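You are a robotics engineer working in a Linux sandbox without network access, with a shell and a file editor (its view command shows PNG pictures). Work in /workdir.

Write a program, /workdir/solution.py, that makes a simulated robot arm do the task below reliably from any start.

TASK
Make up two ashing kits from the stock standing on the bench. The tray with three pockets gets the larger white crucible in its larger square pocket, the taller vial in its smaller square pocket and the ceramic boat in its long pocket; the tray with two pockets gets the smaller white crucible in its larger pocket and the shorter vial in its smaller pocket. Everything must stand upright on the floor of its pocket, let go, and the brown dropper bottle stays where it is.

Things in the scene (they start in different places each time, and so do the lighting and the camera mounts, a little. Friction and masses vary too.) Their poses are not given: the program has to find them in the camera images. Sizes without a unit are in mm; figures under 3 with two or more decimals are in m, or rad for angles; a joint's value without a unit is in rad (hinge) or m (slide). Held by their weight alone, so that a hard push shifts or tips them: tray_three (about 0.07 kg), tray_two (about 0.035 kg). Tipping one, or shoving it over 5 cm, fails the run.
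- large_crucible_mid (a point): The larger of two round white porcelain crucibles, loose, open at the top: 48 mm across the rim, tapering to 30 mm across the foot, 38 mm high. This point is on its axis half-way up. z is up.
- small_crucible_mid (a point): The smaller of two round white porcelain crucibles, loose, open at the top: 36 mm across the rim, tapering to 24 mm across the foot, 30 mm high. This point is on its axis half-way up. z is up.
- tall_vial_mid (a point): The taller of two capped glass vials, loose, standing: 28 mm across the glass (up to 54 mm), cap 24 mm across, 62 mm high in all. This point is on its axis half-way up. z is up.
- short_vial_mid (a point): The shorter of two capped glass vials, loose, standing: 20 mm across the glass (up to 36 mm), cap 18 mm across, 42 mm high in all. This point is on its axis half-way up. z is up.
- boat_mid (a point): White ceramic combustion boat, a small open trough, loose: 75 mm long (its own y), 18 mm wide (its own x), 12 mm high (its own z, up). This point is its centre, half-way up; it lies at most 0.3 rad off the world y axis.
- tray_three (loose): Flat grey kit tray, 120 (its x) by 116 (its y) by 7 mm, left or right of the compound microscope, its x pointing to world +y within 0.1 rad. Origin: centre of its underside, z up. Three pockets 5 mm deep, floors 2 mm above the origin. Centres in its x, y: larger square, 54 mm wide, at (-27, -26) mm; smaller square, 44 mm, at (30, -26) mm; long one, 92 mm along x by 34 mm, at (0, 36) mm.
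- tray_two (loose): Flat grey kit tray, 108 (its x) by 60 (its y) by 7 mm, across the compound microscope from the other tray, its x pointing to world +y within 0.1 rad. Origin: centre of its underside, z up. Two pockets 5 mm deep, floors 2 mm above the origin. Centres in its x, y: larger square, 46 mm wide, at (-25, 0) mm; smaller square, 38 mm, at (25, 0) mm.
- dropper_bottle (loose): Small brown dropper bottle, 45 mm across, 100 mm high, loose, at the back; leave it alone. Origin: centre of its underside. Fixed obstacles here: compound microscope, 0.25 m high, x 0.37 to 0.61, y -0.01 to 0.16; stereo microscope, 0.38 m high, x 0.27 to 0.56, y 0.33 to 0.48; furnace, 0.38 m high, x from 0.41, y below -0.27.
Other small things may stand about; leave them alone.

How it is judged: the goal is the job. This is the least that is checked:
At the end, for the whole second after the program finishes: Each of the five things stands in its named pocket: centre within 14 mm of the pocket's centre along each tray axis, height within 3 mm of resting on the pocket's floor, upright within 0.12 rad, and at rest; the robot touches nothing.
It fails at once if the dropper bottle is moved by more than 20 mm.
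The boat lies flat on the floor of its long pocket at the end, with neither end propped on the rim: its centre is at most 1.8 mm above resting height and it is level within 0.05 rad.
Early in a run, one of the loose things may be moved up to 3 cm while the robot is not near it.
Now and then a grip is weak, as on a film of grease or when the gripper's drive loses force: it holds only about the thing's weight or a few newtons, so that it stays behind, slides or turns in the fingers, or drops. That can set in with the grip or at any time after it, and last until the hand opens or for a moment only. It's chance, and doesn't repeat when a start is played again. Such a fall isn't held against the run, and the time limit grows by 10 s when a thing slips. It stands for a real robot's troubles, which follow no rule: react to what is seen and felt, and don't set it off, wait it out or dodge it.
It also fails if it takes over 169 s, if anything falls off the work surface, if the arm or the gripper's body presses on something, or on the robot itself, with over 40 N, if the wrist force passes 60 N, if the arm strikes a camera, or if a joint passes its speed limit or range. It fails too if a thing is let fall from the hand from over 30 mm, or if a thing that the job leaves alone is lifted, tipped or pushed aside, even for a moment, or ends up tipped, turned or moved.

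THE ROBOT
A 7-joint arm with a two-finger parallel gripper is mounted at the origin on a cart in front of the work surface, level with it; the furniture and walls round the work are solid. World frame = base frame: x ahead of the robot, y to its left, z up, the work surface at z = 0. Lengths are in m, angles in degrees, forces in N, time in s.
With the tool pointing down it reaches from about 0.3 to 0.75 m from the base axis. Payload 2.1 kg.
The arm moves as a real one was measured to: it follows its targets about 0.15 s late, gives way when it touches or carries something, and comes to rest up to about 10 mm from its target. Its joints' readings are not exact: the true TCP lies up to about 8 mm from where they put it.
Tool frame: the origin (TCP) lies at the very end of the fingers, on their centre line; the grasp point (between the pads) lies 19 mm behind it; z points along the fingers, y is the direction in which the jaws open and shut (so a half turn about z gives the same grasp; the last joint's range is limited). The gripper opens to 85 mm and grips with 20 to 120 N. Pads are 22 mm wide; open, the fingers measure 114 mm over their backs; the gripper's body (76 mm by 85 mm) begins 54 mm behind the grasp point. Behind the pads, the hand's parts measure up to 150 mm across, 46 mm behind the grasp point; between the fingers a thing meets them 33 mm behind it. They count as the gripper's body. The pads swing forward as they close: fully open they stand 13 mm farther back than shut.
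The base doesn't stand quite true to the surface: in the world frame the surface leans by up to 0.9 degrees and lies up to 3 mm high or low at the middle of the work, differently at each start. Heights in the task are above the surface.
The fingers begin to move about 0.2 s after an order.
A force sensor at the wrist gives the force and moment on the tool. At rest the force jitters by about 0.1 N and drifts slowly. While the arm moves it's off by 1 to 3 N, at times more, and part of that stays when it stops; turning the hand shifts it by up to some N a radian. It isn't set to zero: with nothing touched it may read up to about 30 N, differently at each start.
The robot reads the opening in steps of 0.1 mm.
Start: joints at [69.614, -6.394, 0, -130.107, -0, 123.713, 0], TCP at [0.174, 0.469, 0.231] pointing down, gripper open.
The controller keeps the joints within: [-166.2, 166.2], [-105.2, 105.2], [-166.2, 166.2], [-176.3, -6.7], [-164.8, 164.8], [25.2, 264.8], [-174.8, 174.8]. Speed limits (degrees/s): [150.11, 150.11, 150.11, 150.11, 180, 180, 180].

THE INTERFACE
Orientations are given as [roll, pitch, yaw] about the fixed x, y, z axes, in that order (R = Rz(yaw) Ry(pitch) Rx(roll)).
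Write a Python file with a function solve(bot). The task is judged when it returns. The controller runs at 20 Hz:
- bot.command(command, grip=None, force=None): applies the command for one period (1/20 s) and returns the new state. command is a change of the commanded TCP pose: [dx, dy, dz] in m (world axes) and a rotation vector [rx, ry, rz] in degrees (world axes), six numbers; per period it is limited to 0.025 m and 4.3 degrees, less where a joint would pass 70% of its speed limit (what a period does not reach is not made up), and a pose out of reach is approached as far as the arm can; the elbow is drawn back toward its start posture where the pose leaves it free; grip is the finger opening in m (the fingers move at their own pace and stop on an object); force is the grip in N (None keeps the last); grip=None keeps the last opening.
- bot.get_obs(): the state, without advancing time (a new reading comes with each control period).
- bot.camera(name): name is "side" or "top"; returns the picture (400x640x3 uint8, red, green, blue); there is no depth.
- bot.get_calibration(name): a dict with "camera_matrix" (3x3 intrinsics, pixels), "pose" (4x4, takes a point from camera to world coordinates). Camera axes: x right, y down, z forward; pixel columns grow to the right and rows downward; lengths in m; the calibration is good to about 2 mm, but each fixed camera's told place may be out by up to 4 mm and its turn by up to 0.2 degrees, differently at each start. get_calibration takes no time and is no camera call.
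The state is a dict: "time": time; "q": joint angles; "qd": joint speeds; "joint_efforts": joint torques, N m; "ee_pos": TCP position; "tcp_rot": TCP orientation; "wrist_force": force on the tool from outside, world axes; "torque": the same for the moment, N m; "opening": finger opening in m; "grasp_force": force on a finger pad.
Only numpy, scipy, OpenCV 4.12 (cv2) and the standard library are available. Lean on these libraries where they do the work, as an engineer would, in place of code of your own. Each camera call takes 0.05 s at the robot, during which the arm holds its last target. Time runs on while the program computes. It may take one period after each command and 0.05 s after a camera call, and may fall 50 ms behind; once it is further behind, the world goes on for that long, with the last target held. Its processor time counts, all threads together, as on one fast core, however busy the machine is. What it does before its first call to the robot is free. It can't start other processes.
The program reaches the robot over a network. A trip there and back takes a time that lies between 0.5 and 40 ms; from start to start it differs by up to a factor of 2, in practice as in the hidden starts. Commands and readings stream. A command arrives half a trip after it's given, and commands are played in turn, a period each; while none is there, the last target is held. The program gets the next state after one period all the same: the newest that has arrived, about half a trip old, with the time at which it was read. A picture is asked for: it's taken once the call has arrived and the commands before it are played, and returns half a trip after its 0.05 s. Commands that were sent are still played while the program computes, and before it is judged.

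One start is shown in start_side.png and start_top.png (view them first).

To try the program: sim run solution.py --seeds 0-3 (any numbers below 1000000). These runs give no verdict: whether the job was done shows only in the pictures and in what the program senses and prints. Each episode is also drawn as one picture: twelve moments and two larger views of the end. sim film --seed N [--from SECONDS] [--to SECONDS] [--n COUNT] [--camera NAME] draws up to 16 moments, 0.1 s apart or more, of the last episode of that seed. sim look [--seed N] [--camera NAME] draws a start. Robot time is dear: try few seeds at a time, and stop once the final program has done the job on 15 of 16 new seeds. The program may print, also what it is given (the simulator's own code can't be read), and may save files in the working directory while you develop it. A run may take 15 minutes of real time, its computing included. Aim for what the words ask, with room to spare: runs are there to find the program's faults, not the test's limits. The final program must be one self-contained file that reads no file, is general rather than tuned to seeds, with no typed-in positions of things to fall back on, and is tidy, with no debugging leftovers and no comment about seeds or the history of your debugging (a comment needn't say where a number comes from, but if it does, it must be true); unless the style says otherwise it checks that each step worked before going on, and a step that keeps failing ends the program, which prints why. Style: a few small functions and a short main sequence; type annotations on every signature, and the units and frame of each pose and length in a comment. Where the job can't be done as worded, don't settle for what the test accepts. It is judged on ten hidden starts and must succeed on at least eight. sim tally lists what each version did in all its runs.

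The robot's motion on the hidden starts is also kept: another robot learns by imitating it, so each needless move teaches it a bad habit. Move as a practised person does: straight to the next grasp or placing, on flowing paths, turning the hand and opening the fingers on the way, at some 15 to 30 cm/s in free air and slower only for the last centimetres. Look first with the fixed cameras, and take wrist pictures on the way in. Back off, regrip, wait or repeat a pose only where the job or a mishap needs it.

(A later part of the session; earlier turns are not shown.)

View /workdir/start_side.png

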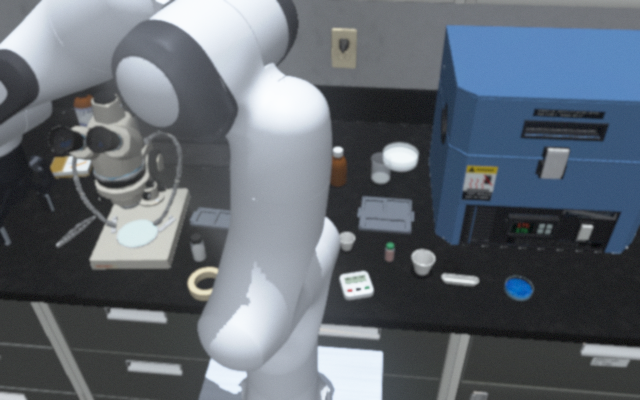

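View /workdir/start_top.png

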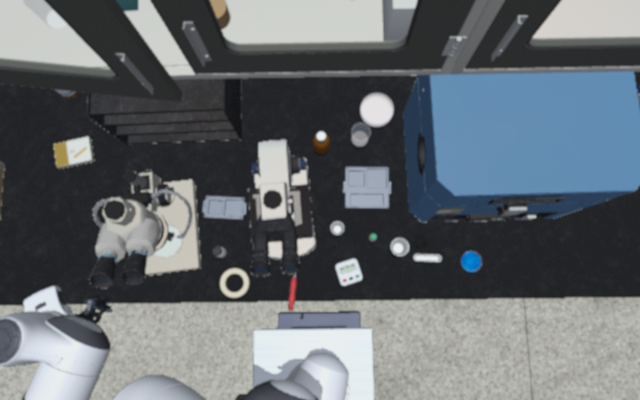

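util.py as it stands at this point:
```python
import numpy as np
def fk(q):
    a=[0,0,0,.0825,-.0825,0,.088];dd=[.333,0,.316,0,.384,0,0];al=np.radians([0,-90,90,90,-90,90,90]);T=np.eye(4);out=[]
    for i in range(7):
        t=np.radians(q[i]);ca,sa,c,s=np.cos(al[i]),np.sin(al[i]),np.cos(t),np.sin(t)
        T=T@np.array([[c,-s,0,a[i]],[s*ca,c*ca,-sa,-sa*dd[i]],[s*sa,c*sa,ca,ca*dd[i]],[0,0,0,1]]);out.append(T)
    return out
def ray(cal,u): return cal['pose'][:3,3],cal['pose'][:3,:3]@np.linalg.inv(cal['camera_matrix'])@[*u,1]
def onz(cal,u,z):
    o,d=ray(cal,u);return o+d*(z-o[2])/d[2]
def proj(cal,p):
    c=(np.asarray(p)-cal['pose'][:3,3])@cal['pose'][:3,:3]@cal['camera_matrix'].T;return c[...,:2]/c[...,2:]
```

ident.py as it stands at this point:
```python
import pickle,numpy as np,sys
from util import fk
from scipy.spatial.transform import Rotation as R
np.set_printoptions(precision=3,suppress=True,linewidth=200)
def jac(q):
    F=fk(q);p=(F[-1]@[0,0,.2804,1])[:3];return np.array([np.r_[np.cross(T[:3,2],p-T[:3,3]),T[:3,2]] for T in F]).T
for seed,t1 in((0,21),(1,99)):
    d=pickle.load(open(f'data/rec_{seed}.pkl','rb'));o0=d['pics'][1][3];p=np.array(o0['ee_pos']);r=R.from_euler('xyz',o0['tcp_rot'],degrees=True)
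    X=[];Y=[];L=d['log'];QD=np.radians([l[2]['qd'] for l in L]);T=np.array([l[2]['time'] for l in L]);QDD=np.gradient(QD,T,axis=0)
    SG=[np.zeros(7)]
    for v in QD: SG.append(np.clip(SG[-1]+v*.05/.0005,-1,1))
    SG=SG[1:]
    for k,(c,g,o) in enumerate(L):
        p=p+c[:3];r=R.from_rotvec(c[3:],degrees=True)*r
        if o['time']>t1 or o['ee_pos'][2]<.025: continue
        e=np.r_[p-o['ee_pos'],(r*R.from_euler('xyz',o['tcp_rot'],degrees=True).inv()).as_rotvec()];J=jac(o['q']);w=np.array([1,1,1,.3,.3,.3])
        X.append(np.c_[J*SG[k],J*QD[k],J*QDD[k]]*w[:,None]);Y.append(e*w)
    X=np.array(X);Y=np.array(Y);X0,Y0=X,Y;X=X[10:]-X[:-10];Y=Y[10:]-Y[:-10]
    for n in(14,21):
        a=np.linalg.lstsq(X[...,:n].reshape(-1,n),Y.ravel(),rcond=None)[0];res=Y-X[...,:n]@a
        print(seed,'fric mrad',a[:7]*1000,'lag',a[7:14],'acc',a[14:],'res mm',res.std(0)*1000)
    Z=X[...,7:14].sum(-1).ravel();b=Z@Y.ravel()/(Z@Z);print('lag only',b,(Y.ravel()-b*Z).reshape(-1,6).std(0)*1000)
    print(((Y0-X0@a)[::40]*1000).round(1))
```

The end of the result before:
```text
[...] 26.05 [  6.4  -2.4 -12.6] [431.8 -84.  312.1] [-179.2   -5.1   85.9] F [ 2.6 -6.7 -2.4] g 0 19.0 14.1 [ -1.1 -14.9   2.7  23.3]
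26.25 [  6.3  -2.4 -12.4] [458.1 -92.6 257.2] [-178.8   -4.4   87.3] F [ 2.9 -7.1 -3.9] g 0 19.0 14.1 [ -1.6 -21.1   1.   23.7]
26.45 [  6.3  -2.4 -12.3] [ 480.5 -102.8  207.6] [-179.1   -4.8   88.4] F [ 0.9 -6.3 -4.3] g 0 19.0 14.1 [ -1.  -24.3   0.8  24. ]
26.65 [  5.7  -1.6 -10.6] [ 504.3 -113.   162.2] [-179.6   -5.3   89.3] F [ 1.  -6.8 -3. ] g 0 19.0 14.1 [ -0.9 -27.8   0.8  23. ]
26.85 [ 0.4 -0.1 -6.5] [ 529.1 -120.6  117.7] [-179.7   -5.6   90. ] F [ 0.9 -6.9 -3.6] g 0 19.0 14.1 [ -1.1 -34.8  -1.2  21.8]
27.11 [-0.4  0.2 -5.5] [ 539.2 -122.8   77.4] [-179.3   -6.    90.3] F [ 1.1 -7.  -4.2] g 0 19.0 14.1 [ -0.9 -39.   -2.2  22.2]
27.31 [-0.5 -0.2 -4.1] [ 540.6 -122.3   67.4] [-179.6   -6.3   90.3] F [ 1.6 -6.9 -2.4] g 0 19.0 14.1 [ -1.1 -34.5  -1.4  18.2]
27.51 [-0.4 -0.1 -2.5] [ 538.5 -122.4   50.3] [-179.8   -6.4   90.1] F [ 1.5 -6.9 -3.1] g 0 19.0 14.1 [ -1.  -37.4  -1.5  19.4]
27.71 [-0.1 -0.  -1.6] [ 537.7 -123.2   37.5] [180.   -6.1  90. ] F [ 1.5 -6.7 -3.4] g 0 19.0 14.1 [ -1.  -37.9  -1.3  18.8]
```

```bash
cd /workdir; python3 - <<'E'
s=open('ident.py').read()
s=s.replace("X.append(np.c_[J*SG[k],J*QD[k],J*QDD[k]]*w[:,None]);Y.append(e*w)","v=J@QD[k]*w;P=np.eye(6)-np.outer(v,v)/(v@v+.02**2);X.append(P@(np.c_[J*SG[k],J*QD[k],J*QDD[k]]*w[:,None]));Y.append(P@(e*w))")
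s=s.replace("X=X[10:]-X[:-10];Y=Y[10:]-Y[:-10]","pass").replace("    print(((Y0-X0@a)[::40]*1000).round(1))\n","")
open('ident.py','w').write(s)
E
python3 ident.py
python3 - <<'E'
import pickle,numpy as np
from util import fk
from scipy.spatial.transform import Rotation as R
np.set_printoptions(precision=1,suppress=True,linewidth=200)
d=pickle.load(open(f'data/rec_1.pkl','rb'));o0=d['pics'][1][3];p=np.array(o0['ee_pos']);r=R.from_euler('xyz',o0['tcp_rot'],degrees=True)
for c,g,o in d['log']:
    p=p+c[:3];r=R.from_rotvec(c[3:],degrees=True)*r
    if 22.4<o['time']<24 or 37.5<o['time']<38.9: print(round(o['time'],2),p*1000,r.as_euler('xyz',degrees=True),np.array(o['ee_pos'])*1000,np.array(o['tcp_rot']),np.array(o['qd']),np.array(o['q']))
E
```

```text
0 fric mrad [ 4.561  8.607 -1.126 -1.435 14.27  18.373 14.438] lag [0.244 0.24  0.243 0.248 0.219 0.269 0.251] acc [] res mm [5.585 6.229 5.769 4.776 5.362 2.905]
0 fric mrad [ 6.024  6.87  -0.177 -0.825 12.566 16.85  12.911] lag [0.247 0.256 0.247 0.261 0.231 0.282 0.26 ] acc [0.005 0.019 0.001 0.014 0.008 0.016 0.009] res mm [4.341 5.462 3.824 4.764 4.072 2.911]
lag only 0.2828561141461896 [8.1   7.093 6.288 5.424 7.13  4.171]
1 fric mrad [ 1.638  3.962  1.328  1.62  11.706 14.088  7.97 ] lag [0.169 0.179 0.169 0.172 0.193 0.205 0.212] acc [] res mm [6.277 4.709 4.9   3.929 5.244 3.118]
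1 fric mrad [ 2.471  3.096  1.201  2.013 11.513 11.89   8.115] lag [0.181 0.198 0.182 0.189 0.206 0.223 0.224] acc [0.007 0.017 0.005 0.014 0.004 0.017 0.007] res mm [5.094 3.683 3.217 3.983 4.086 3.006]
lag only 0.23907715595105766 [9.245 5.353 5.726 4.821 7.32  5.462]
22.43 [362.1 256.8  19.5] [179.1  -6.7  72.8] [356.2 254.   22.1] [-179.7   -6.    71.5] [ 1.4  4.1 -1.6  0.1  0.   4.6 -2.5] [  25.3    8.7    9.7 -153.     9.9  166.1  -46.3]
22.48 [362.1 256.6  19.5] [179.1  -6.7  72.9] [356.4 253.8  21.3] [-179.8   -6.1   71.6] [ 1.5  2.3 -1.6  0.1 -0.   3.1 -2.1] [  25.4    8.8    9.6 -153.     9.9  166.3  -46.4]
22.52 [362.  256.5  19.5] [179.   -6.7  72.9] [356.5 253.8  20.9] [-179.8   -6.1   71.7] [ 1.5  0.9 -1.5 -0.1 -0.1  1.7 -1.8] [  25.4    8.9    9.5 -153.     9.9  166.4  -46.5]
22.57 [362.  256.5  19.5] [179.   -6.7  72.9] [356.7 253.9  20.9] [-179.9   -6.1   71.8] [ 1.6 -0.1 -1.3  0.   0.   0.8 -1.4] [  25.5    8.9    9.5 -153.     9.9  166.5  -46.6]
22.75 [362.1 256.5  19.5] [179.   -6.7  72.9] [357.  254.1  21. ] [-180.    -6.1   72. ] [ 0.9  0.  -0.6  0.1 -0.   0.2 -0.3] [  25.7    8.9    9.3 -153.     9.9  166.5  -46.7]
22.8 [362.3 256.7  19.5] [179.   -6.7  72.9] [357.  254.2  21. ] [-180.    -6.1   72. ] [ 0.5  0.  -0.5 -0.  -0.1 -0.1 -0.3] [  25.8    8.9    9.2 -153.     9.9  166.5  -46.7]
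22.85 [362.7 257.   19.5] [179.   -6.7  72.9] [357.  254.1  21. ] [-180.    -6.1   72. ] [ 0.5  0.  -0.6  0.1 -0.   0.2 -0.2] [  25.8    8.9    9.2 -153.     9.9  166.5  -46.7]
22.9 [363.3 257.4  19.5] [179.   -6.7  72.9] [357.1 254.2  21. ] [-180.    -6.1   72. ] [ 0.7  0.  -0.8  0.2  0.   0.1 -0.2] [  25.8    8.9    9.2 -153.     9.9  166.5  -46.7]
22.95 [364.1 258.   19.5] [179.   -6.7  72.9] [357.6 254.4  21.2] [180.   -6.2  72. ] [ 0.8  0.4 -0.9  1.2 -0.2 -0.3  0. ] [  25.9    8.9    9.1 -153.     9.9  166.6  -46.7]
23.0 [364.8 258.5  19.5] [179.   -6.7  72.9] [358.  254.7  21.4] [179.9  -6.2  72. ] [ 1.2 -0.  -1.2  0.8 -0.1 -0.1 -0. ] [  25.9    9.     9.1 -152.9    9.9  166.6  -46.7]
23.05 [365.4 258.9  19.5] [179.   -6.7  72.9] [358.4 254.9  21.7] [179.9  -6.2  72. ] [ 1.2 -0.1 -1.4  1.1 -0.   0.  -0. ] [  26.     9.     9.  -152.9    9.9  166.6  -46.7]
23.1 [365.8 259.2  19.3] [179.   -6.7  72.9] [359.  255.3  22. ] [179.9  -6.3  72. ] [ 1.4  0.2 -1.4  1.5 -0.  -0.  -0.1] [  26.1    9.     8.9 -152.8    9.9  166.6  -46.8]
23.15 [366.  259.3  20. ] [179.   -6.7  72.9] [359.6 255.7  22.3] [179.8  -6.3  72. ] [ 1.5  0.5 -1.4  1.9 -0.1  0.   0. ] [  26.1    9.     8.9 -152.7    9.9  166.6  -46.7]
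23.2 [366.  259.3  22. ] [179.1  -6.6  72.9] [360.3 256.2  22.5] [179.8  -6.4  72. ] [ 1.4  0.8 -1.4  1.9 -0.  -0.1 -0. ] [  26.2    9.     8.8 -152.6    9.9  166.6  -46.7]
23.25 [366.  259.3  26.1] [179.1  -6.6  72.9] [360.9 256.6  22.6] [179.7  -6.4  72.1] [ 1.3  0.7 -1.3  1.6  0.   0.1 -0. ] [  26.3    9.1    8.7 -152.6    9.9  166.6  -46.7]
23.3 [365.9 259.2  32.7] [179.1  -6.6  72.9] [361.5 257.   23. ] [179.7  -6.4  72.1] [ 1.2 -0.1 -1.3  1.5 -0.   0.1 -0. ] [  26.4    9.1    8.7 -152.5    9.9  166.6  -46.7]
23.35 [365.9 259.2  41.8] [179.1  -6.6  72.9] [362.4 257.6  23.5] [179.6  -6.5  72.1] [ 1.3 -0.  -1.1  2.6  0.   0.  -0. ] [  26.4    9.1    8.6 -152.4    9.9  166.6  -46.7]
23.4 [365.8 259.1  53. ] [179.1  -6.6  72.9] [364.  258.6  24.6] [179.5  -6.7  72.1] [ 1.3 -1.4 -1.2  3.9 -0.1  0.1  0. ] [  26.5    9.     8.6 -152.2    9.9  166.6  -46.7]
23.45 [365.7 259.   65.9] [179.1  -6.5  72.9] [366.4 260.1  27. ] [179.3  -6.9  72.1] [ 1.5 -6.9 -1.6  4.   0.  -3.5  0. ] [  26.5    8.9    8.5 -152.     9.9  166.5  -46.7]
23.5 [365.5 258.7  79.6] [179.2  -6.5  72.9] [369.1 261.7  31.6] [179.1  -7.1  72.2] [  1.5 -15.5  -2.    4.9  -0.1 -15.8   0. ] [  26.6    8.3    8.4 -151.8    9.9  166.1  -46.7]
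23.55 [365.6 258.1  93.6] [179.2  -6.5  73. ] [371.5 263.3  39. ] [179.   -7.3  72.2] [  1.7 -25.8  -2.4   5.7  -0.2 -28.8   0. ] [  26.7    7.3    8.3 -151.5    9.9  164.9  -46.7]
23.6 [365.9 257.2 107.8] [179.2  -6.4  73. ] [373.8 264.9  49.4] [178.9  -7.4  72.3] [  1.5 -35.9  -2.9   6.2  -0.  -40.    0. ] [  26.8    5.7    8.2 -151.2    9.9  163.2  -46.7]
23.65 [366.5 255.8 122. ] [179.3  -6.4  73.2] [375.9 266.2  62.7] [178.9  -7.5  72.4] [  1.3 -44.2  -3.4   6.4  -0.7 -48.8   0. ] [  26.8    3.7    8.  -150.9    9.9  161.   -46.7]
23.7 [367.6 253.9 136.1] [179.3  -6.3  73.3] [377.7 266.9  78.3] [178.9  -7.6  72.5] [  0.9 -49.9  -4.4   6.3  -1.8 -55.    0.1] [  26.9    1.4    7.8 -150.6    9.8  158.4  -46.7]
23.75 [369.1 251.5 150. ] [179.4  -6.2  73.5] [378.8 266.8  95.1] [178.9  -7.7  72.7] [  0.3 -52.5  -5.3   6.2  -3.  -58.2   0.1] [  26.9   -1.2    7.6 -150.3    9.7  155.5  -46.7]
23.8 [370.8 248.9 163.8] [179.4  -6.2  73.8] [379.4 265.6 112.3] [178.9  -7.7  72.8] [ -0.1 -52.6  -6.8   6.4  -4.2 -58.9   0.1] [  26.9   -3.8    7.3 -150.     9.5  152.6  -46.7]
23.85 [372.8 246.1 177.4] [179.4  -6.1  74.1] [379.7 263.5 129.3] [178.8  -7.7  72.9] [  0.1 -50.1  -8.4   7.   -5.3 -57.6  -0. ] [  26.9   -6.4    6.9 -149.6    9.3  149.6  -46.7]
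23.9 [374.9 243.3 190.9] [179.5  -6.   74.3] [379.9 260.6 145.6] [178.8  -7.6  72.9] [  0.  -46.1  -9.7   8.5  -6.4 -55.4  -0.1] [  26.9   -8.8    6.4 -149.2    9.   146.8  -46.7]
23.95 [377.1 240.5 204.2] [179.5  -5.9  74.6] [380.2 257.2 161.1] [178.8  -7.6  72.9] [  0.1 -41.1 -10.8  10.5  -6.6 -52.7  -2.5] [  26.9  -11.     5.9 -148.8    8.7  144.1  -46.8]
37.53 [520.5 230.9  26.8] [178.5  -5.8  90. ] [515.8 229.5  32.1] [179.8  -5.7  89.8] [ 1.3  2.7 -1.3 -0.1 -0.   2.6 -0. ] [  12.6   22.6    9.8 -126.7    3.1  151.2  -70.8]
37.58 [520.4 231.   25.6] [178.5  -5.9  90. ] [515.7 229.4  30.9] [179.8  -5.7  89.8] [ 1.2  2.8 -1.1 -0.1 -0.   2.6 -0. ] [  12.7   22.7    9.7 -126.7    3.1  151.3  -70.8]
37.63 [520.4 231.2  24.4] [178.5  -5.9  90.1] [515.6 229.4  29.8] [179.8  -5.7  89.8] [ 1.   1.8 -0.8  0.1  0.6  2.6 -0.1] [  12.7   22.8    9.7 -126.7    3.1  151.5  -70.8]
37.68 [520.4 231.3  23.2] [178.6  -6.   90.1] [516.  229.7  29.8] [179.7  -5.7  89.8] [ 0.6  0.2 -0.5 -0.2  0.1  1.8  0.1] [  12.8   22.9    9.7 -126.7    3.1  151.6  -70.8]
37.73 [520.4 231.3  29.6] [178.6  -6.   90.1] [516.  229.8  29.8] [179.7  -5.7  89.8] [ 0.8  0.1 -0.8  0.1  0.  -0.1  0. ] [  12.8   22.9    9.6 -126.7    3.1  151.6  -70.8]
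37.91 [520.4 231.3  29.6] [178.6  -6.   90.1] [516.3 229.9  29.9] [179.6  -5.7  89.8] [ 0.1  0.3 -0.2 -0.1  0.  -0.2  0.1] [  12.9   22.9    9.6 -126.6    3.1  151.6  -70.8]
37.96 [520.4 231.3  29.6] [178.6  -6.   90.1] [516.3 229.8  29.8] [179.6  -5.7  89.8] [ 0.2 -0.2 -0.5  0.   0.   0.1  0.1] [  12.9   22.9    9.5 -126.6    3.1  151.6  -70.8]
38.01 [520.4 231.3  29.6] [178.6  -6.   90.1] [516.4 229.7  29.9] [179.6  -5.7  89.8] [ 0.7 -0.1 -0.8  0.2 -0.1  0.1  0. ] [  12.9   22.9    9.5 -126.6    3.1  151.6  -70.8]
38.06 [520.5 231.4  29.8] [178.6  -6.   90.1] [516.5 229.5  29.8] [179.6  -5.7  89.8] [ 0.9  0.1 -1.1  0.   0.1 -0.1  0. ] [  13.    22.9    9.5 -126.6    3.1  151.6  -70.8]
38.11 [520.5 231.4  30.6] [178.6  -6.   90.1] [516.5 229.4  29.8] [179.6  -5.6  89.8] [ 1.2 -0.1 -1.3  0.1  0.1  0.1 -0. ] [  13.    22.9    9.4 -126.6    3.1  151.6  -70.8]
38.16 [520.5 231.5  32.7] [178.6  -6.   90.1] [516.5 229.3  29.7] [179.6  -5.6  89.8] [ 1.3  0.1 -1.3 -0.  -0.   0.   0. ] [  13.1   22.9    9.3 -126.6    3.1  151.6  -70.8]
38.21 [520.6 231.5  36.7] [178.6  -6.   90.1] [516.5 229.3  29.7] [179.6  -5.6  89.8] [ 1.1  0.2 -1.   0.2  0.   0.1  0. ] [  13.1   22.9    9.3 -126.6    3.1  151.6  -70.8]
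38.26 [520.6 231.6  42.7] [178.6  -6.   90.1] [516.7 229.3  29.8] [179.6  -5.6  89.8] [ 0.9 -0.  -0.8  0.9  0.   0.1 -0. ] [  13.2   22.9    9.2 -126.6    3.1  151.6  -70.8]
38.31 [520.6 231.6  51. ] [178.7  -6.1  90.1] [517.4 229.7  30.4] [179.5  -5.6  89.9] [ 0.7 -0.4 -0.5  2.4 -0.   0.   0. ] [  13.2   22.8    9.2 -126.5    3.1  151.6  -70.8]
38.36 [520.5 231.6  61.2] [178.7  -6.1  90.1] [519.1 230.3  32.1] [179.3  -5.7  89.9] [ 0.4 -3.2 -0.1  2.8  0.1  0.1  0.1] [  13.3   22.8    9.2 -126.4    3.1  151.6  -70.8]
38.41 [520.3 231.6  72.8] [178.7  -6.1  90.1] [521.7 231.2  35.6] [178.9  -5.8  89.9] [ 0.2 -7.9  0.   2.5  1.2 -0.4 -0. ] [  13.3   22.5    9.2 -126.3    3.1  151.6  -70.8]
38.46 [519.7 231.5  85.1] [178.7  -6.1  90.1] [524.9 232.3  41.5] [178.4  -6.   89.9] [  0.2 -13.9  -0.    2.3   2.2  -5.9  -0.1] [  13.3   22.     9.2 -126.2    3.2  151.5  -70.8]
38.51 [518.5 231.3  97.7] [178.8  -6.2  89.9] [527.6 233.1  49.8] [178.   -6.1  89.9] [  0.  -20.5  -0.    2.9   3.  -16.6   0.1] [  13.3   21.1    9.2 -126.     3.3  151.   -70.8]
38.56 [516.4 230.8 110.5] [178.9  -6.3  89.5] [529.7 233.7  60.6] [177.7  -6.2  89.8] [  0.1 -26.8   0.1   3.1   4.1 -25.3  -0. ] [  13.3   19.9    9.2 -125.9    3.5  149.9  -70.8]
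38.61 [513.4 230.2 123.5] [179.   -6.4  89. ] [530.9 234.   73.5] [177.6  -6.2  89.8] [ -0.  -32.1  -0.    2.3   5.5 -31.6   0. ] [  13.3   18.4    9.2 -125.7    3.7  148.5  -70.8]
38.66 [509.4 229.3 136.5] [179.1  -6.6  88.2] [530.9 234.   87.8] [177.5  -6.3  89.7] [  0.  -36.   -0.    0.2   7.3 -34.9  -0. ] [  13.3   16.7    9.2 -125.7    4.   146.8  -70.8]
38.71 [504.6 228.3 149.5] [179.2  -6.9  87.3] [529.9 233.8 102.8] [177.6  -6.3  89.5] [  0.3 -37.8  -0.4   0.    8.9 -38.    0. ] [  13.3   14.9    9.2 -125.7    4.4  145.   -70.8]
38.76 [499.3 227.2 162.4] [179.3  -7.1  86.2] [527.9 233.5 118. ] [177.7  -6.4  89.3] [  0.7 -38.7  -0.9  -1.5  10.8 -37.6  -0. ] [  13.3   13.     9.1 -125.7    4.9  143.   -70.8]
38.81 [493.7 226.  175.3] [179.4  -7.4  85.1] [524.9 233.  132.8] [177.8  -6.6  89. ] [  1.  -39.7  -1.5  -4.9  12.3 -35.6   1.7] [  13.4   11.     9.1 -125.8    5.5  141.2  -70.8]
38.86 [488.  224.8 188. ] [179.5  -7.7  83.9] [520.7 232.1 146.8] [178.   -6.8  88.5] [  1.3 -40.6  -1.9  -8.4  12.3 -32.9   6.3] [  13.4    9.     9.  -126.2    6.1  139.5  -70.6]
```

```bash
cd /workdir; python3 - <<'E'
import pickle,numpy as np
from scipy.spatial.transform import Rotation as R
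np.set_printoptions(precision=1,suppress=True,linewidth=200)
d=pickle.load(open(f'data/rec_0.pkl','rb'));o0=d['pics'][1][3];p=np.array(o0['ee_pos']);r=R.from_euler('xyz',o0['tcp_rot'],degrees=True)
for k,(c,g,o) in enumerate(d['log']):
    p=p+c[:3];r=R.from_rotvec(c[3:],degrees=True)*r
    if o['time']<12.5 and k%4==0: print(round(o['time'],2),p*1000,(p-o['ee_pos'])*1000,(r*R.from_euler('xyz',o['tcp_rot'],degrees=True).inv()).as_rotvec(degrees=True),np.array(o['qd']).round(),np.array(o['q']).round(),np.array(o['joint_efforts'])[:3])
E
```

```text
0.32 [174.1 468.4 231.3] [0.1 0.  0. ] [ 0. -0. -0.] [-0.  0. -0.  0. -0.  0. -0.] [  70.   -6.    0. -130.   -0.  124.    0.] [ -0.1 -26.9  -0.2]
0.52 [174.5 462.3 236.4] [ 0.5 -6.   5.2] [ 0.2 -0.1 -0.2] [ 0.  0. -0. -0.  0.  0. -0.] [  70.   -6.    0. -130.    0.  124.    0.] [ -0.4 -27.8  -0.5]
0.72 [176.9 431.1 263.2] [  0.6 -34.8  28.5] [ 0.9 -0.4 -1. ] [ -2. -13.  -4.  -5.  -0.  -7.   0.] [  70.   -7.   -0. -130.    0.  123.   -0.] [ -2.1 -34.1  -1.8]
0.92 [179.6 387.3 300.3] [ -2.7 -49.9  35.5] [ 1.6 -1.  -0.7] [ -7. -48.  -6. -16.   0. -27.  -3.] [  69.  -13.   -1. -132.    0.  120.   -0.] [ -1.1 -29.4  -0.8]
1.12 [182.1 343.  336.8] [ -2.1 -46.2  25.5] [ 1.3 -1.5 -0.4] [ -8. -56.  -6. -18.  -4. -29.  -3.] [  67.  -24.   -3. -136.   -0.  114.   -1.] [ -0.8 -18.3  -0.3]
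1.32 [185.  299.8 372. ] [  0.8 -41.8  23.6] [ 1.  -1.5 -0.5] [ -9. -45.  -5. -10.  -5. -28.  -4.] [  66.  -34.   -4. -139.   -1.  108.   -1.] [ -1.2 -12.6  -0.2]
1.52 [192.7 256.6 400.8] [  5.6 -41.3  18.4] [ 0.8 -1.4 -0.6] [-11. -37.  -6.   0.  -6. -30.  -7.] [  64.  -43.   -5. -140.   -2.  102.   -3.] [-1.5 -8.1 -0.2]
1.72 [216.6 211.4 405.6] [ 18.7 -41.6  -2.5] [ 0.6 -1.2 -0.6] [-17. -29. -14.  -5. -11. -16. -17.] [  61.  -49.   -7. -140.   -4.   98.   -5.] [-2.1 -2.4 -0.5]
1.92 [247.2 165.5 400.1] [ 21.7 -40.   -7.7] [ 0.7 -1.4 -0.4] [-24. -17. -23. -12. -15.   0. -28.] [  57.  -54.  -11. -142.   -7.   96.   -9.] [-1.5 -1.1  2.1]
2.12 [277.8 119.9 395. ] [ 22.5 -37.5  -4. ] [ 1.1 -2.1 -0.4] [-26.  -9. -22.  -5. -13.  -0. -31.] [  52.  -56.  -15. -144.  -10.   96.  -15.] [-1.5 -0.5  4.1]
2.32 [308.8  74.7 390.2] [ 26.8 -34.6  -3.9] [ 1.3 -2.7 -0.4] [-28.  -2. -21.  -0. -10.   6. -33.] [  46.  -57.  -19. -144.  -12.   97.  -22.] [-1.3  0.9  5.4]
2.52 [340.3  29.6 385.4] [ 30.5 -34.8  -3.8] [ 0.7 -2.3 -0.6] [-26.   2. -23.   0.  -7.  16. -33.] [  41.  -57.  -24. -144.  -14.   99.  -28.] [-1.2  3.3  6.9]
2.72 [372.3 -15.7 380.7] [ 34.2 -37.5  -2.7] [-0.4 -1.3 -0.8] [-22.  15. -22.   8.  -2.  19. -34.] [  36.  -56.  -28. -144.  -15.  102.  -35.] [-1.   3.5  8.4]
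2.92 [400.  -60.  372.3] [ 30.2 -37.4  -6.7] [-0.5 -0.5 -0.8] [-15.  28. -22.  17.  -0.  17. -33.] [  32.  -51.  -33. -141.  -15.  106.  -42.] [-1.   1.5  9.5]
3.12 [401.5 -95.1 342.5] [  6.1 -26.7 -23.5] [ 0.8 -0.8 -0.9] [-16.  25. -18.   4.   2.  16. -28.] [  30.  -46.  -37. -138.  -15.  109.  -48.] [-1.7 -2.  10. ]
3.32 [ 385.9 -124.   299.3] [ -9.1 -19.6 -32.9] [ 1.8 -2.7 -1.2] [-27.   8. -13. -22.   2.  22. -26.] [  25.  -42.  -40. -140.  -14.  113.  -53.] [-2.3 -3.9  9.2]
3.52 [ 369.2 -152.3  255.4] [ -7.5 -18.2 -31.5] [ 1.7 -3.7 -1.4] [-29.  -0. -16. -30.   0.  31. -28.] [  19.  -42.  -43. -146.  -14.  118.  -59.] [-1.4 -2.6  9.7]
3.72 [ 356.  -183.7  213.6] [ -2.1 -23.8 -31.1] [ 0.9 -3.1 -1.2] [-22.   7. -22. -23.   4.  34. -33.] [  14.  -41.  -46. -151.  -14.  125.  -65.] [-0.8 -1.2  9.7]
3.92 [ 352.8 -224.5  177.7] [  6.5 -36.5 -29.6] [-0.3 -1.4 -0.4] [ -2.  24. -33.  -3.  14.  31. -43.] [  12.  -38.  -52. -154.  -12.  131.  -72.] [-0.2 -0.8  9.7]
4.12 [ 354.1 -270.2  143.1] [ 12.6 -44.4 -30.7] [-1.3  0.4  0.6] [ 23.  39. -47.  13.  34.  24. -55.] [  13.  -32.  -59. -153.   -7.  137.  -82.] [ 2.3 -1.5  9.1]
4.32 [ 357.8 -308.6  109.9] [ 15.1 -44.6 -28.4] [-3.4  1.9  1.2] [ 80.  46. -89.  25.  51.  11. -58.] [  23.  -23.  -73. -149.    2.  141.  -94.] [ 2.9 -0.9  9. ]
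4.52 [ 359.8 -317.7   84.8] [ 11.8 -24.2 -24.6] [-2.8  0.8  0.8] [ 93.  15. -87.  17.   0.  13.  -1.] [  42.  -16.  -92. -145.    7.  143. -100.] [0.  2.9 7.6]
4.78 [ 357.5 -317.6   61.1] [  6.  -11.7 -26.2] [ 0.2 -1.3 -0.8] [ 27.  -7. -31.  -0. -16.   8.   6.] [  57.  -16. -106. -143.    4.  146.  -99.] [-1.   9.3  6. ]
4.97 [ 357.9 -314.9   43.2] [ 12.2  -6.1 -27.7] [ 1.4 -2.7 -1.5] [ 14. -19. -23.  -3. -19.  13.   8.] [  61.  -18. -111. -144.    0.  148.  -98.] [ 0.3 11.7  6.8]
5.17 [ 360.8 -312.2   31.6] [ 14.7  -7.5 -21.2] [ 0.8 -2.3 -1.5] [  8. -22. -13.  -0. -13.  12.   7.] [  63.  -23. -115. -144.   -3.  151.  -96.] [ 0.8 15.8  9.1]
5.38 [ 361.7 -312.4   20.7] [ 10.6 -12.2 -19.3] [-0.4 -1.  -1.2] [  8. -13. -11.   0. -12.  10.   7.] [  64.  -26. -117. -144.   -6.  153.  -95.] [ 0.7 17.7 10. ]
5.58 [ 360.6 -314.4   11.4] [  8.3 -15.  -17.7] [-1.  -0.2 -0.9] [ 11.  -6. -13.   1. -12.   7.   8.] [  66.  -28. -120. -144.   -8.  155.  -93.] [ 0.5 18.6 10.5]
5.78 [ 359.2 -315.     8.6] [  7.3 -13.7 -12.6] [-1.  -0.2 -0.8] [  7.  -3.  -7.   2. -10.   2.   7.] [  68.  -29. -122. -144.  -10.  155.  -92.] [ 0.3 19.7 10.9]
5.97 [ 358.3 -315.     8.5] [  6.8 -13.1 -10.2] [-0.7 -0.5 -0.8] [ 0.  0.  0. -0. -6. -0.  5.] [  69.  -29. -123. -143.  -12.  156.  -91.] [ 0.1 19.8 10.5]
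6.3 [ 357.4 -315.8    8.5] [  6.3 -13.2 -10. ] [-0.4 -0.8 -0.9] [ 0.  0.  0.  0. -3.  0.  2.] [  69.  -29. -123. -143.  -13.  156.  -90.] [-0.6 19.5 10.5]
6.5 [ 355.5 -317.3    8.5] [  4.5 -13.3 -10. ] [-0.1 -1.  -0.9] [-0. -0. -0.  0. -4.  0.  3.] [  69.  -29. -123. -143.  -14.  156.  -89.] [-1.8 19.4 10. ]
6.7 [ 354.8 -317.4   22.5] [  5.1 -11.2   3.9] [ 0.3 -1.1 -0.8] [-3. -0.  1.  0. -2. -0.  0.] [  69.  -30. -123. -143.  -14.  156.  -89.] [-2.1 19.9 12.4]
6.9 [ 354.2 -316.4   69.4] [-1.6 -6.6 37.1] [ 0.8  0.2 -0.7] [-39.   0.  45.   1.   1. -14.   2.] [  65.  -30. -119. -143.  -14.  155.  -89.] [-3.  22.7 14.8]
7.1 [ 352.  -299.2  117.8] [-14.9  12.2  35.6] [ 0.4  2.2 -0.2] [-75.  12.  87.   1.  22. -37.  -0.] [  53.  -28. -105. -143.  -11.  149.  -89.] [-1.3 16.2 15. ]
7.3 [ 348.7 -257.4  153.4] [-17.6  33.5  17.9] [ 0.1  2.2 -1. ] [-83.   1. 102. -20.   4. -28.  20.] [  37.  -27.  -86. -144.   -8.  142.  -88.] [ 0.1  5.2 13.1]
7.5 [ 346.7 -212.4  186.9] [-11.5  29.2  25.8] [ 0.2 -0.1 -1.6] [-61. -12.  85. -25.  -0. -16.  31.] [  22.  -27.  -67. -149.   -8.  138.  -82.] [-1.1 -5.2 10.5]
7.7 [ 352.7 -174.7  226.5] [-4.4 22.5 35.4] [ 0.6 -1.1 -0.3] [-33. -29.  61.  -9.   0. -24.  27.] [  13.  -32.  -52. -153.   -8.  134.  -76.] [-1.1 -8.2  9.8]
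7.9 [ 367.2 -144.2  271. ] [ 3.3 17.5 33.5] [0.8 0.3 1.8] [ -8. -25.  40.   7.  14. -28.  11.] [   9.  -37.  -42. -153.   -7.  129.  -72.] [-0.6 -6.   9.6]
8.1 [ 383.2 -114.8  315. ] [ 7.9 15.8 29.5] [0.6 1.7 2.8] [ -0.  -4.  30.  22.  19. -29.   1.] [   8.  -40.  -36. -150.   -3.  123.  -71.] [ 0.5 -5.7  9.4]
8.3 [398.6 -83.2 355. ] [10.7 18.6 23.9] [0.5 2.6 3.3] [  7.   2.  23.  28.  17. -28.   0.] [   9.  -40.  -30. -145.    0.  117.  -71.] [ 1.2 -5.   8.5]
8.5 [405.6 -37.8 371.2] [ 5.4 29.1  2.4] [0.2 2.9 3.4] [  9.  10.  21.  20.  16. -18.   1.] [  11.  -39.  -26. -139.    3.  113.  -71.] [ 1.6 -5.3  8.2]
8.7 [406.6  17.  371.3] [-0.4 34.6 -6.3] [0.2 1.9 3. ] [10.  8. 25. -0. 15. -1.  5.] [  12.  -37.  -21. -138.    7.  111.  -70.] [ 1.2 -8.7  6.5]
8.9 [406.8  72.1 371. ] [-0.3 33.7 -4.4] [0.3 0.8 2.6] [11.  6. 23.  0. 14. -0.  6.] [  15.  -36.  -16. -138.    9.  111.  -69.] [  0.8 -10.5   4.5]
9.1 [407.5 127.2 371. ] [ 6.7 34.7 -3.6] [ 0.4 -0.1  2.3] [14.  6. 20.  2. 13.  1.  6.] [  17.  -34.  -12. -137.   12.  111.  -68.] [  1.  -10.5   3.4]
9.3 [410.2 180.1 367.9] [11.6 34.4 -7.7] [ 0.3 -0.2  2.2] [16. 14. 17.  8. 11.  9.  6.] [  20.  -33.   -8. -136.   14.  112.  -67.] [  1.  -11.2   2.3]
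9.5 [422.4 213.2 339.2] [ 20.3  18.5 -30.1] [ 0.4 -0.1  2.5] [14. 23.  9.  5.  7. 18. -0.] [  23.  -29.   -6. -135.   16.  115.  -66.] [ -0.5 -11.7  -0.3]
9.7 [441.9 230.5 290.3] [ 25.4   9.4 -45.3] [ 0.8 -0.7  3.9] [  5.  36.  -0.  -0.  10.  28. -25.] [  25.  -23.   -5. -135.   18.  119.  -68.] [  0.1 -15.3  -0.8]
9.9 [461.4 247.1 240.2] [ 24.2  11.1 -42.5] [ 1.1 -1.2  4.3] [  7.  40.  -2.   0.  16.  31. -35.] [  26.  -15.   -5. -135.   20.  125.  -74.] [  1.2 -22.1  -0.1]
10.1 [480.8 263.9 190.8] [ 26.6  11.9 -41.5] [ 0.9 -1.4  4.4] [  6.  40.   0.   9.  19.  23. -36.] [  28.   -7.   -6. -134.   24.  131.  -81.] [  0.9 -25.6  -0.4]
10.3 [501.7 281.1 141.1] [ 29.4  13.2 -45.5] [ 0.7 -1.7  4.5] [  4.  44.   0.  18.  19.  17. -37.] [  28.    1.   -6. -131.   28.  135.  -89.] [  0.7 -28.9   0.8]
10.5 [516.2 293.2 100.8] [ 23.3   9.4 -38.2] [ 0.7 -1.8  3.2] [ -0.  45.   6.  24.  14.  15. -30.] [  29.   10.   -5. -127.   31.  138.  -96.] [ -0.  -34.8   0.8]
10.7 [517.3 294.9  77.1] [ 11.2  -2.4 -20.6] [ 1.1 -1.7  0.8] [ -3.  25.   7.  10.   8.  13. -15.] [  29.   17.   -4. -123.   33.  141. -100.] [ -2.1 -40.6  -0.4]
10.97 [515.5 292.5  57.4] [  5.9  -5.6 -15.5] [ 0.9 -1.5 -0.4] [-6.  4.  4. -0.  4.  4. -6.] [  27.   21.   -2. -122.   35.  143. -103.] [ -0.9 -39.6   0.8]
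11.17 [511.1 290.9  40.6] [  2.2  -6.5 -22.3] [ 0.4 -1.4 -0.7] [-5.  8.  8. -4.  7. 11. -6.] [  26.   22.   -1. -123.   36.  145. -104.] [ -0.7 -37.    1.2]
11.37 [508.7 289.8  30. ] [  4.8  -6.5 -14.2] [ 0.3 -1.6 -0.6] [-4.  7.  6. -2.  3. 11. -2.] [  25.   23.    1. -124.   37.  147. -105.] [ -1.2 -39.9   1. ]
11.57 [508.6 289.1  22.9] [  5.6  -6.9 -11.9] [ 0.4 -1.5 -0.4] [-5.  3.  5. -0.  0.  5. -1.] [  24.   24.    2. -124.   37.  149. -105.] [ -1.4 -39.1   1.1]
11.77 [508.3 288.7  18.1] [  5.   -6.5 -11.8] [ 0.3 -1.3 -0.2] [-4.  3.  5. -0.  0.  3. -1.] [  23.   25.    3. -124.   37.  149. -105.] [ -1.  -38.9   1.6]
11.97 [508.1 288.6  13.3] [  4.7  -6.8 -13.8] [ 0.1 -1.2  0. ] [-4.  1.  4. -0.  0.  2. -1.] [  22.   25.    4. -124.   37.  150. -105.] [ -1.  -37.5   1.8]
12.17 [507.7 288.3   8.6] [  4.1  -7.8 -17.6] [-0.3 -1.1  0.3] [-3.  0.  3.  0.  0.  1. -0.] [  22.   25.    4. -124.   37.  150. -106.] [ -0.9 -35.6   2. ]
12.48 [508.  288.6  19.3] [ 4.3 -8.2 -7.1] [-0.5 -1.1  0.3] [-0. -0.  1. -0. -0. -0. -0.] [  21.   25.    5. -124.   37.  150. -106.] [ -1.2 -40.    2.1]
```

```bash
cd /workdir; cat >> util.py <<'E'
def jac(q):
    F=fk(q);p=(F[-1]@[0,0,.2804,1])[:3];return np.array([np.r_[np.cross(T[:3,2],p-T[:3,3]),T[:3,2]] for T in F]).T
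Q0=np.array([69.614,-6.394,0,-130.107,0,123.713,0])
E
python3 - <<'E'
import pickle,numpy as np
from util import *
np.set_printoptions(precision=2,suppress=True,linewidth=200)
for f in('rec_0','rec_1','explore2'):
    d=pickle.load(open(f'data/{f}.pkl','rb'));X=[];Y=[]
    for l in d['log']:
        o=l[-1];n=np.linalg.svd(jac(o['q']))[2][-1];X.append(n*(Q0-o['q']));Y.append(n@o['qd'])
    X=np.array(X);Y=np.array(Y);s=X.sum(1);k=s@Y/(s@s);print(f,k,Y.std(),(Y-k*s).std());a=np.linalg.lstsq(X,Y,rcond=None)[0];print(a,(Y-X@a).std())
    print(np.c_[s,Y][::25].T)
E
```

```text
rec_0 -0.028135744738095263 10.130857516949952 10.083529952550919
[-0.01  1.23  0.51  4.18  0.48  0.92  0.01] 3.552333260972557
[[  0.     0.21   5.06  19.35  64.7   59.14  30.92  53.67  -9.96   8.6   -8.62 -23.71  -1.11  49.54  53.92  21.31  -3.92  -7.48 -12.38 -56.81 -46.01  71.29]
 [  0.03  -3.59 -26.33 -30.73   9.93   4.18 -16.68  -1.57  -1.41   5.51   8.02  -3.66   0.     3.36  -7.58  -8.16   7.65   4.85   3.43   2.64  -0.62   1.29]]
rec_1 0.020821634330184927 9.727015523813854 9.680129790192618
[-0.    0.77  0.63  1.46  0.81  1.38 -0.02] 3.013962269015071
[[  0.     2.59  12.71  32.35  25.13  18.88 -68.06  18.47 -12.07 -67.64 -26.56 -44.6   96.01 -78.15 -28.65 -10.33 -46.48 -22.62 -36.76  43.54  41.14  -0.31  -0.21 -35.45  40.85  35.31 -88.06  76.28
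   28.17  16.29 -52.43  56.42  50.69 -17.8  -40.82  90.83  72.65  -8.23   2.12 -34.46]
 [ -0.02  -5.14 -29.9  -22.34  20.37  14.05   3.32  -0.4    0.04   1.49   4.09   5.46   7.47 -10.26  -5.08  -1.1   -6.97  -2.63  -3.84  -2.59 -12.59   9.91   4.98   2.64  -1.85   0.06   2.86   5.36
    4.73   1.17  -4.76  -3.44 -18.54  17.77  17.37   5.81   5.74  -0.57   2.62  -0.6 ]]
explore2 0.1911677353722539 4.348817298178593 4.009499728423192
[-0.01 -0.23  0.63 -0.07  0.93  1.7  -0.03] 1.6027262714662431
[[ -0.     4.99   1.35  19.27  14.12   2.8    1.97   4.53   0.7   12.26  -3.67   5.39  -7.59  -4.18  -5.34  -4.87 -20.59  -6.62  -8.75 -11.1   -2.78  -5.14]
 [  0.01  -4.01  -8.51   9.55  10.15   4.59   3.65   3.41   3.2   -0.06   1.04  -0.48   0.11   1.36   0.43   2.28  -0.6    0.34   0.08   3.07   1.02   0.97]]
```

```bash
cd /workdir; cat > kin.py <<'E'
import numpy as np
from util import *
from scipy.spatial.transform import Rotation as R
LIM=np.radians([150,150,150,150,180,180,180])*.7*.05
def stepq(q,c,g=np.array([0,1,1,1,1,1,0])*.9,w=np.ones(7)):
    F=fk(q)[-1];p=(F@[0,0,.2804,1])[:3]+c[:3];M=R.from_rotvec(c[3:],degrees=True)*R.from_matrix(F[:3,:3]);q1=q.copy()
    for it in range(3):
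        J=jac(q1);F=fk(q1)[-1];e=np.r_[p-(F@[0,0,.2804,1])[:3],(M*R.from_matrix(F[:3,:3]).inv()).as_rotvec()]
        P=w[:,None]*np.linalg.pinv(J*w);dq=P@e
        if it==0:dq+=(np.eye(7)-P@J)@(g*np.radians(Q0-q))*.05
        q1=q1+np.degrees(dq)
    s=np.abs(np.radians(q1-q)/LIM).max();return q+(q1-q)/max(s,1),s
if __name__=='__main__':
    import pickle
    np.set_printoptions(precision=1,suppress=True,linewidth=200)
    for g in([0,1,1,1,1,1,0],[0,.5,.5,.5,.5,.5,0],[0,0,1,0,0,0,0],[0,0,1,0,1,0,0],[0,2,2,2,2,2,0]):
      for f in('rec_0','rec_1'):
        L=pickle.load(open(f'data/{f}.pkl','rb'))['log'][:440 if f=='rec_0' else None];q=Q0.copy();Q=[]
        for c,_,o in L: q,s=stepq(q,np.array(c),np.array(g));Q.append(q)
        e=np.array(Q)[:-3]-[l[2]['q'] for l in L[3:]];print(g,f,e.std(0),abs(e).max(0))
E
python3 kin.py
```

```text
[0, 1, 1, 1, 1, 1, 0] rec_0 [27.8 13.5 29.6  2.2 19.4  4.3 13.4] [105.2  48.3 112.6   6.1  63.   11.9  44.3]
[0, 1, 1, 1, 1, 1, 0] rec_1 [4.1 1.8 3.9 1.3 2.2 1.7 2.1] [14.5  8.  13.9  4.2  8.9  4.7  6.8]
[0, 0.5, 0.5, 0.5, 0.5, 0.5, 0] rec_0 [2.5 3.2 2.1 1.5 5.  1.5 4. ] [10.7 11.2 10.4  4.3 19.8  3.9 13. ]
[0, 0.5, 0.5, 0.5, 0.5, 0.5, 0] rec_1 [18.5  8.1 20.4  1.5 14.9  2.7 10.5] [88.3 45.  99.5  4.7 74.5 14.7 52.8]
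[0, 0, 1, 0, 0, 0, 0] rec_0 [14.5 11.4 12.6  2.3 18.5  6.1 13.5] [46.  38.6 46.1  6.9 50.  24.  33.6]
[0, 0, 1, 0, 0, 0, 0] rec_1 [55.5 56.6 42.5  3.6 54.5 37.4 22.8] [206.9 204.7 109.1  10.8 214.8 132.7  81.9]
[0, 0, 1, 0, 1, 0, 0] rec_0 [3.7 2.9 3.5 1.5 3.9 1.8 3.2] [ 9.3  9.   9.   4.2 13.   4.1  8.8]
[0, 0, 1, 0, 1, 0, 0] rec_1 [3.4 1.9 3.1 1.3 1.9 1.7 1.7] [10.1  7.2  9.9  4.2  7.4  3.8  4.6]
[0, 2, 2, 2, 2, 2, 0] rec_0 [34.1 13.  36.1  2.  17.8  3.5 12.5] [122.5  47.1 129.3   5.1  54.2   7.4  38.9]
[0, 2, 2, 2, 2, 2, 0] rec_1 [10.3  2.2  9.8  1.3  4.8  2.1  4. ] [37.8 10.6 37.3  4.2 18.8  7.7 14.2]
```

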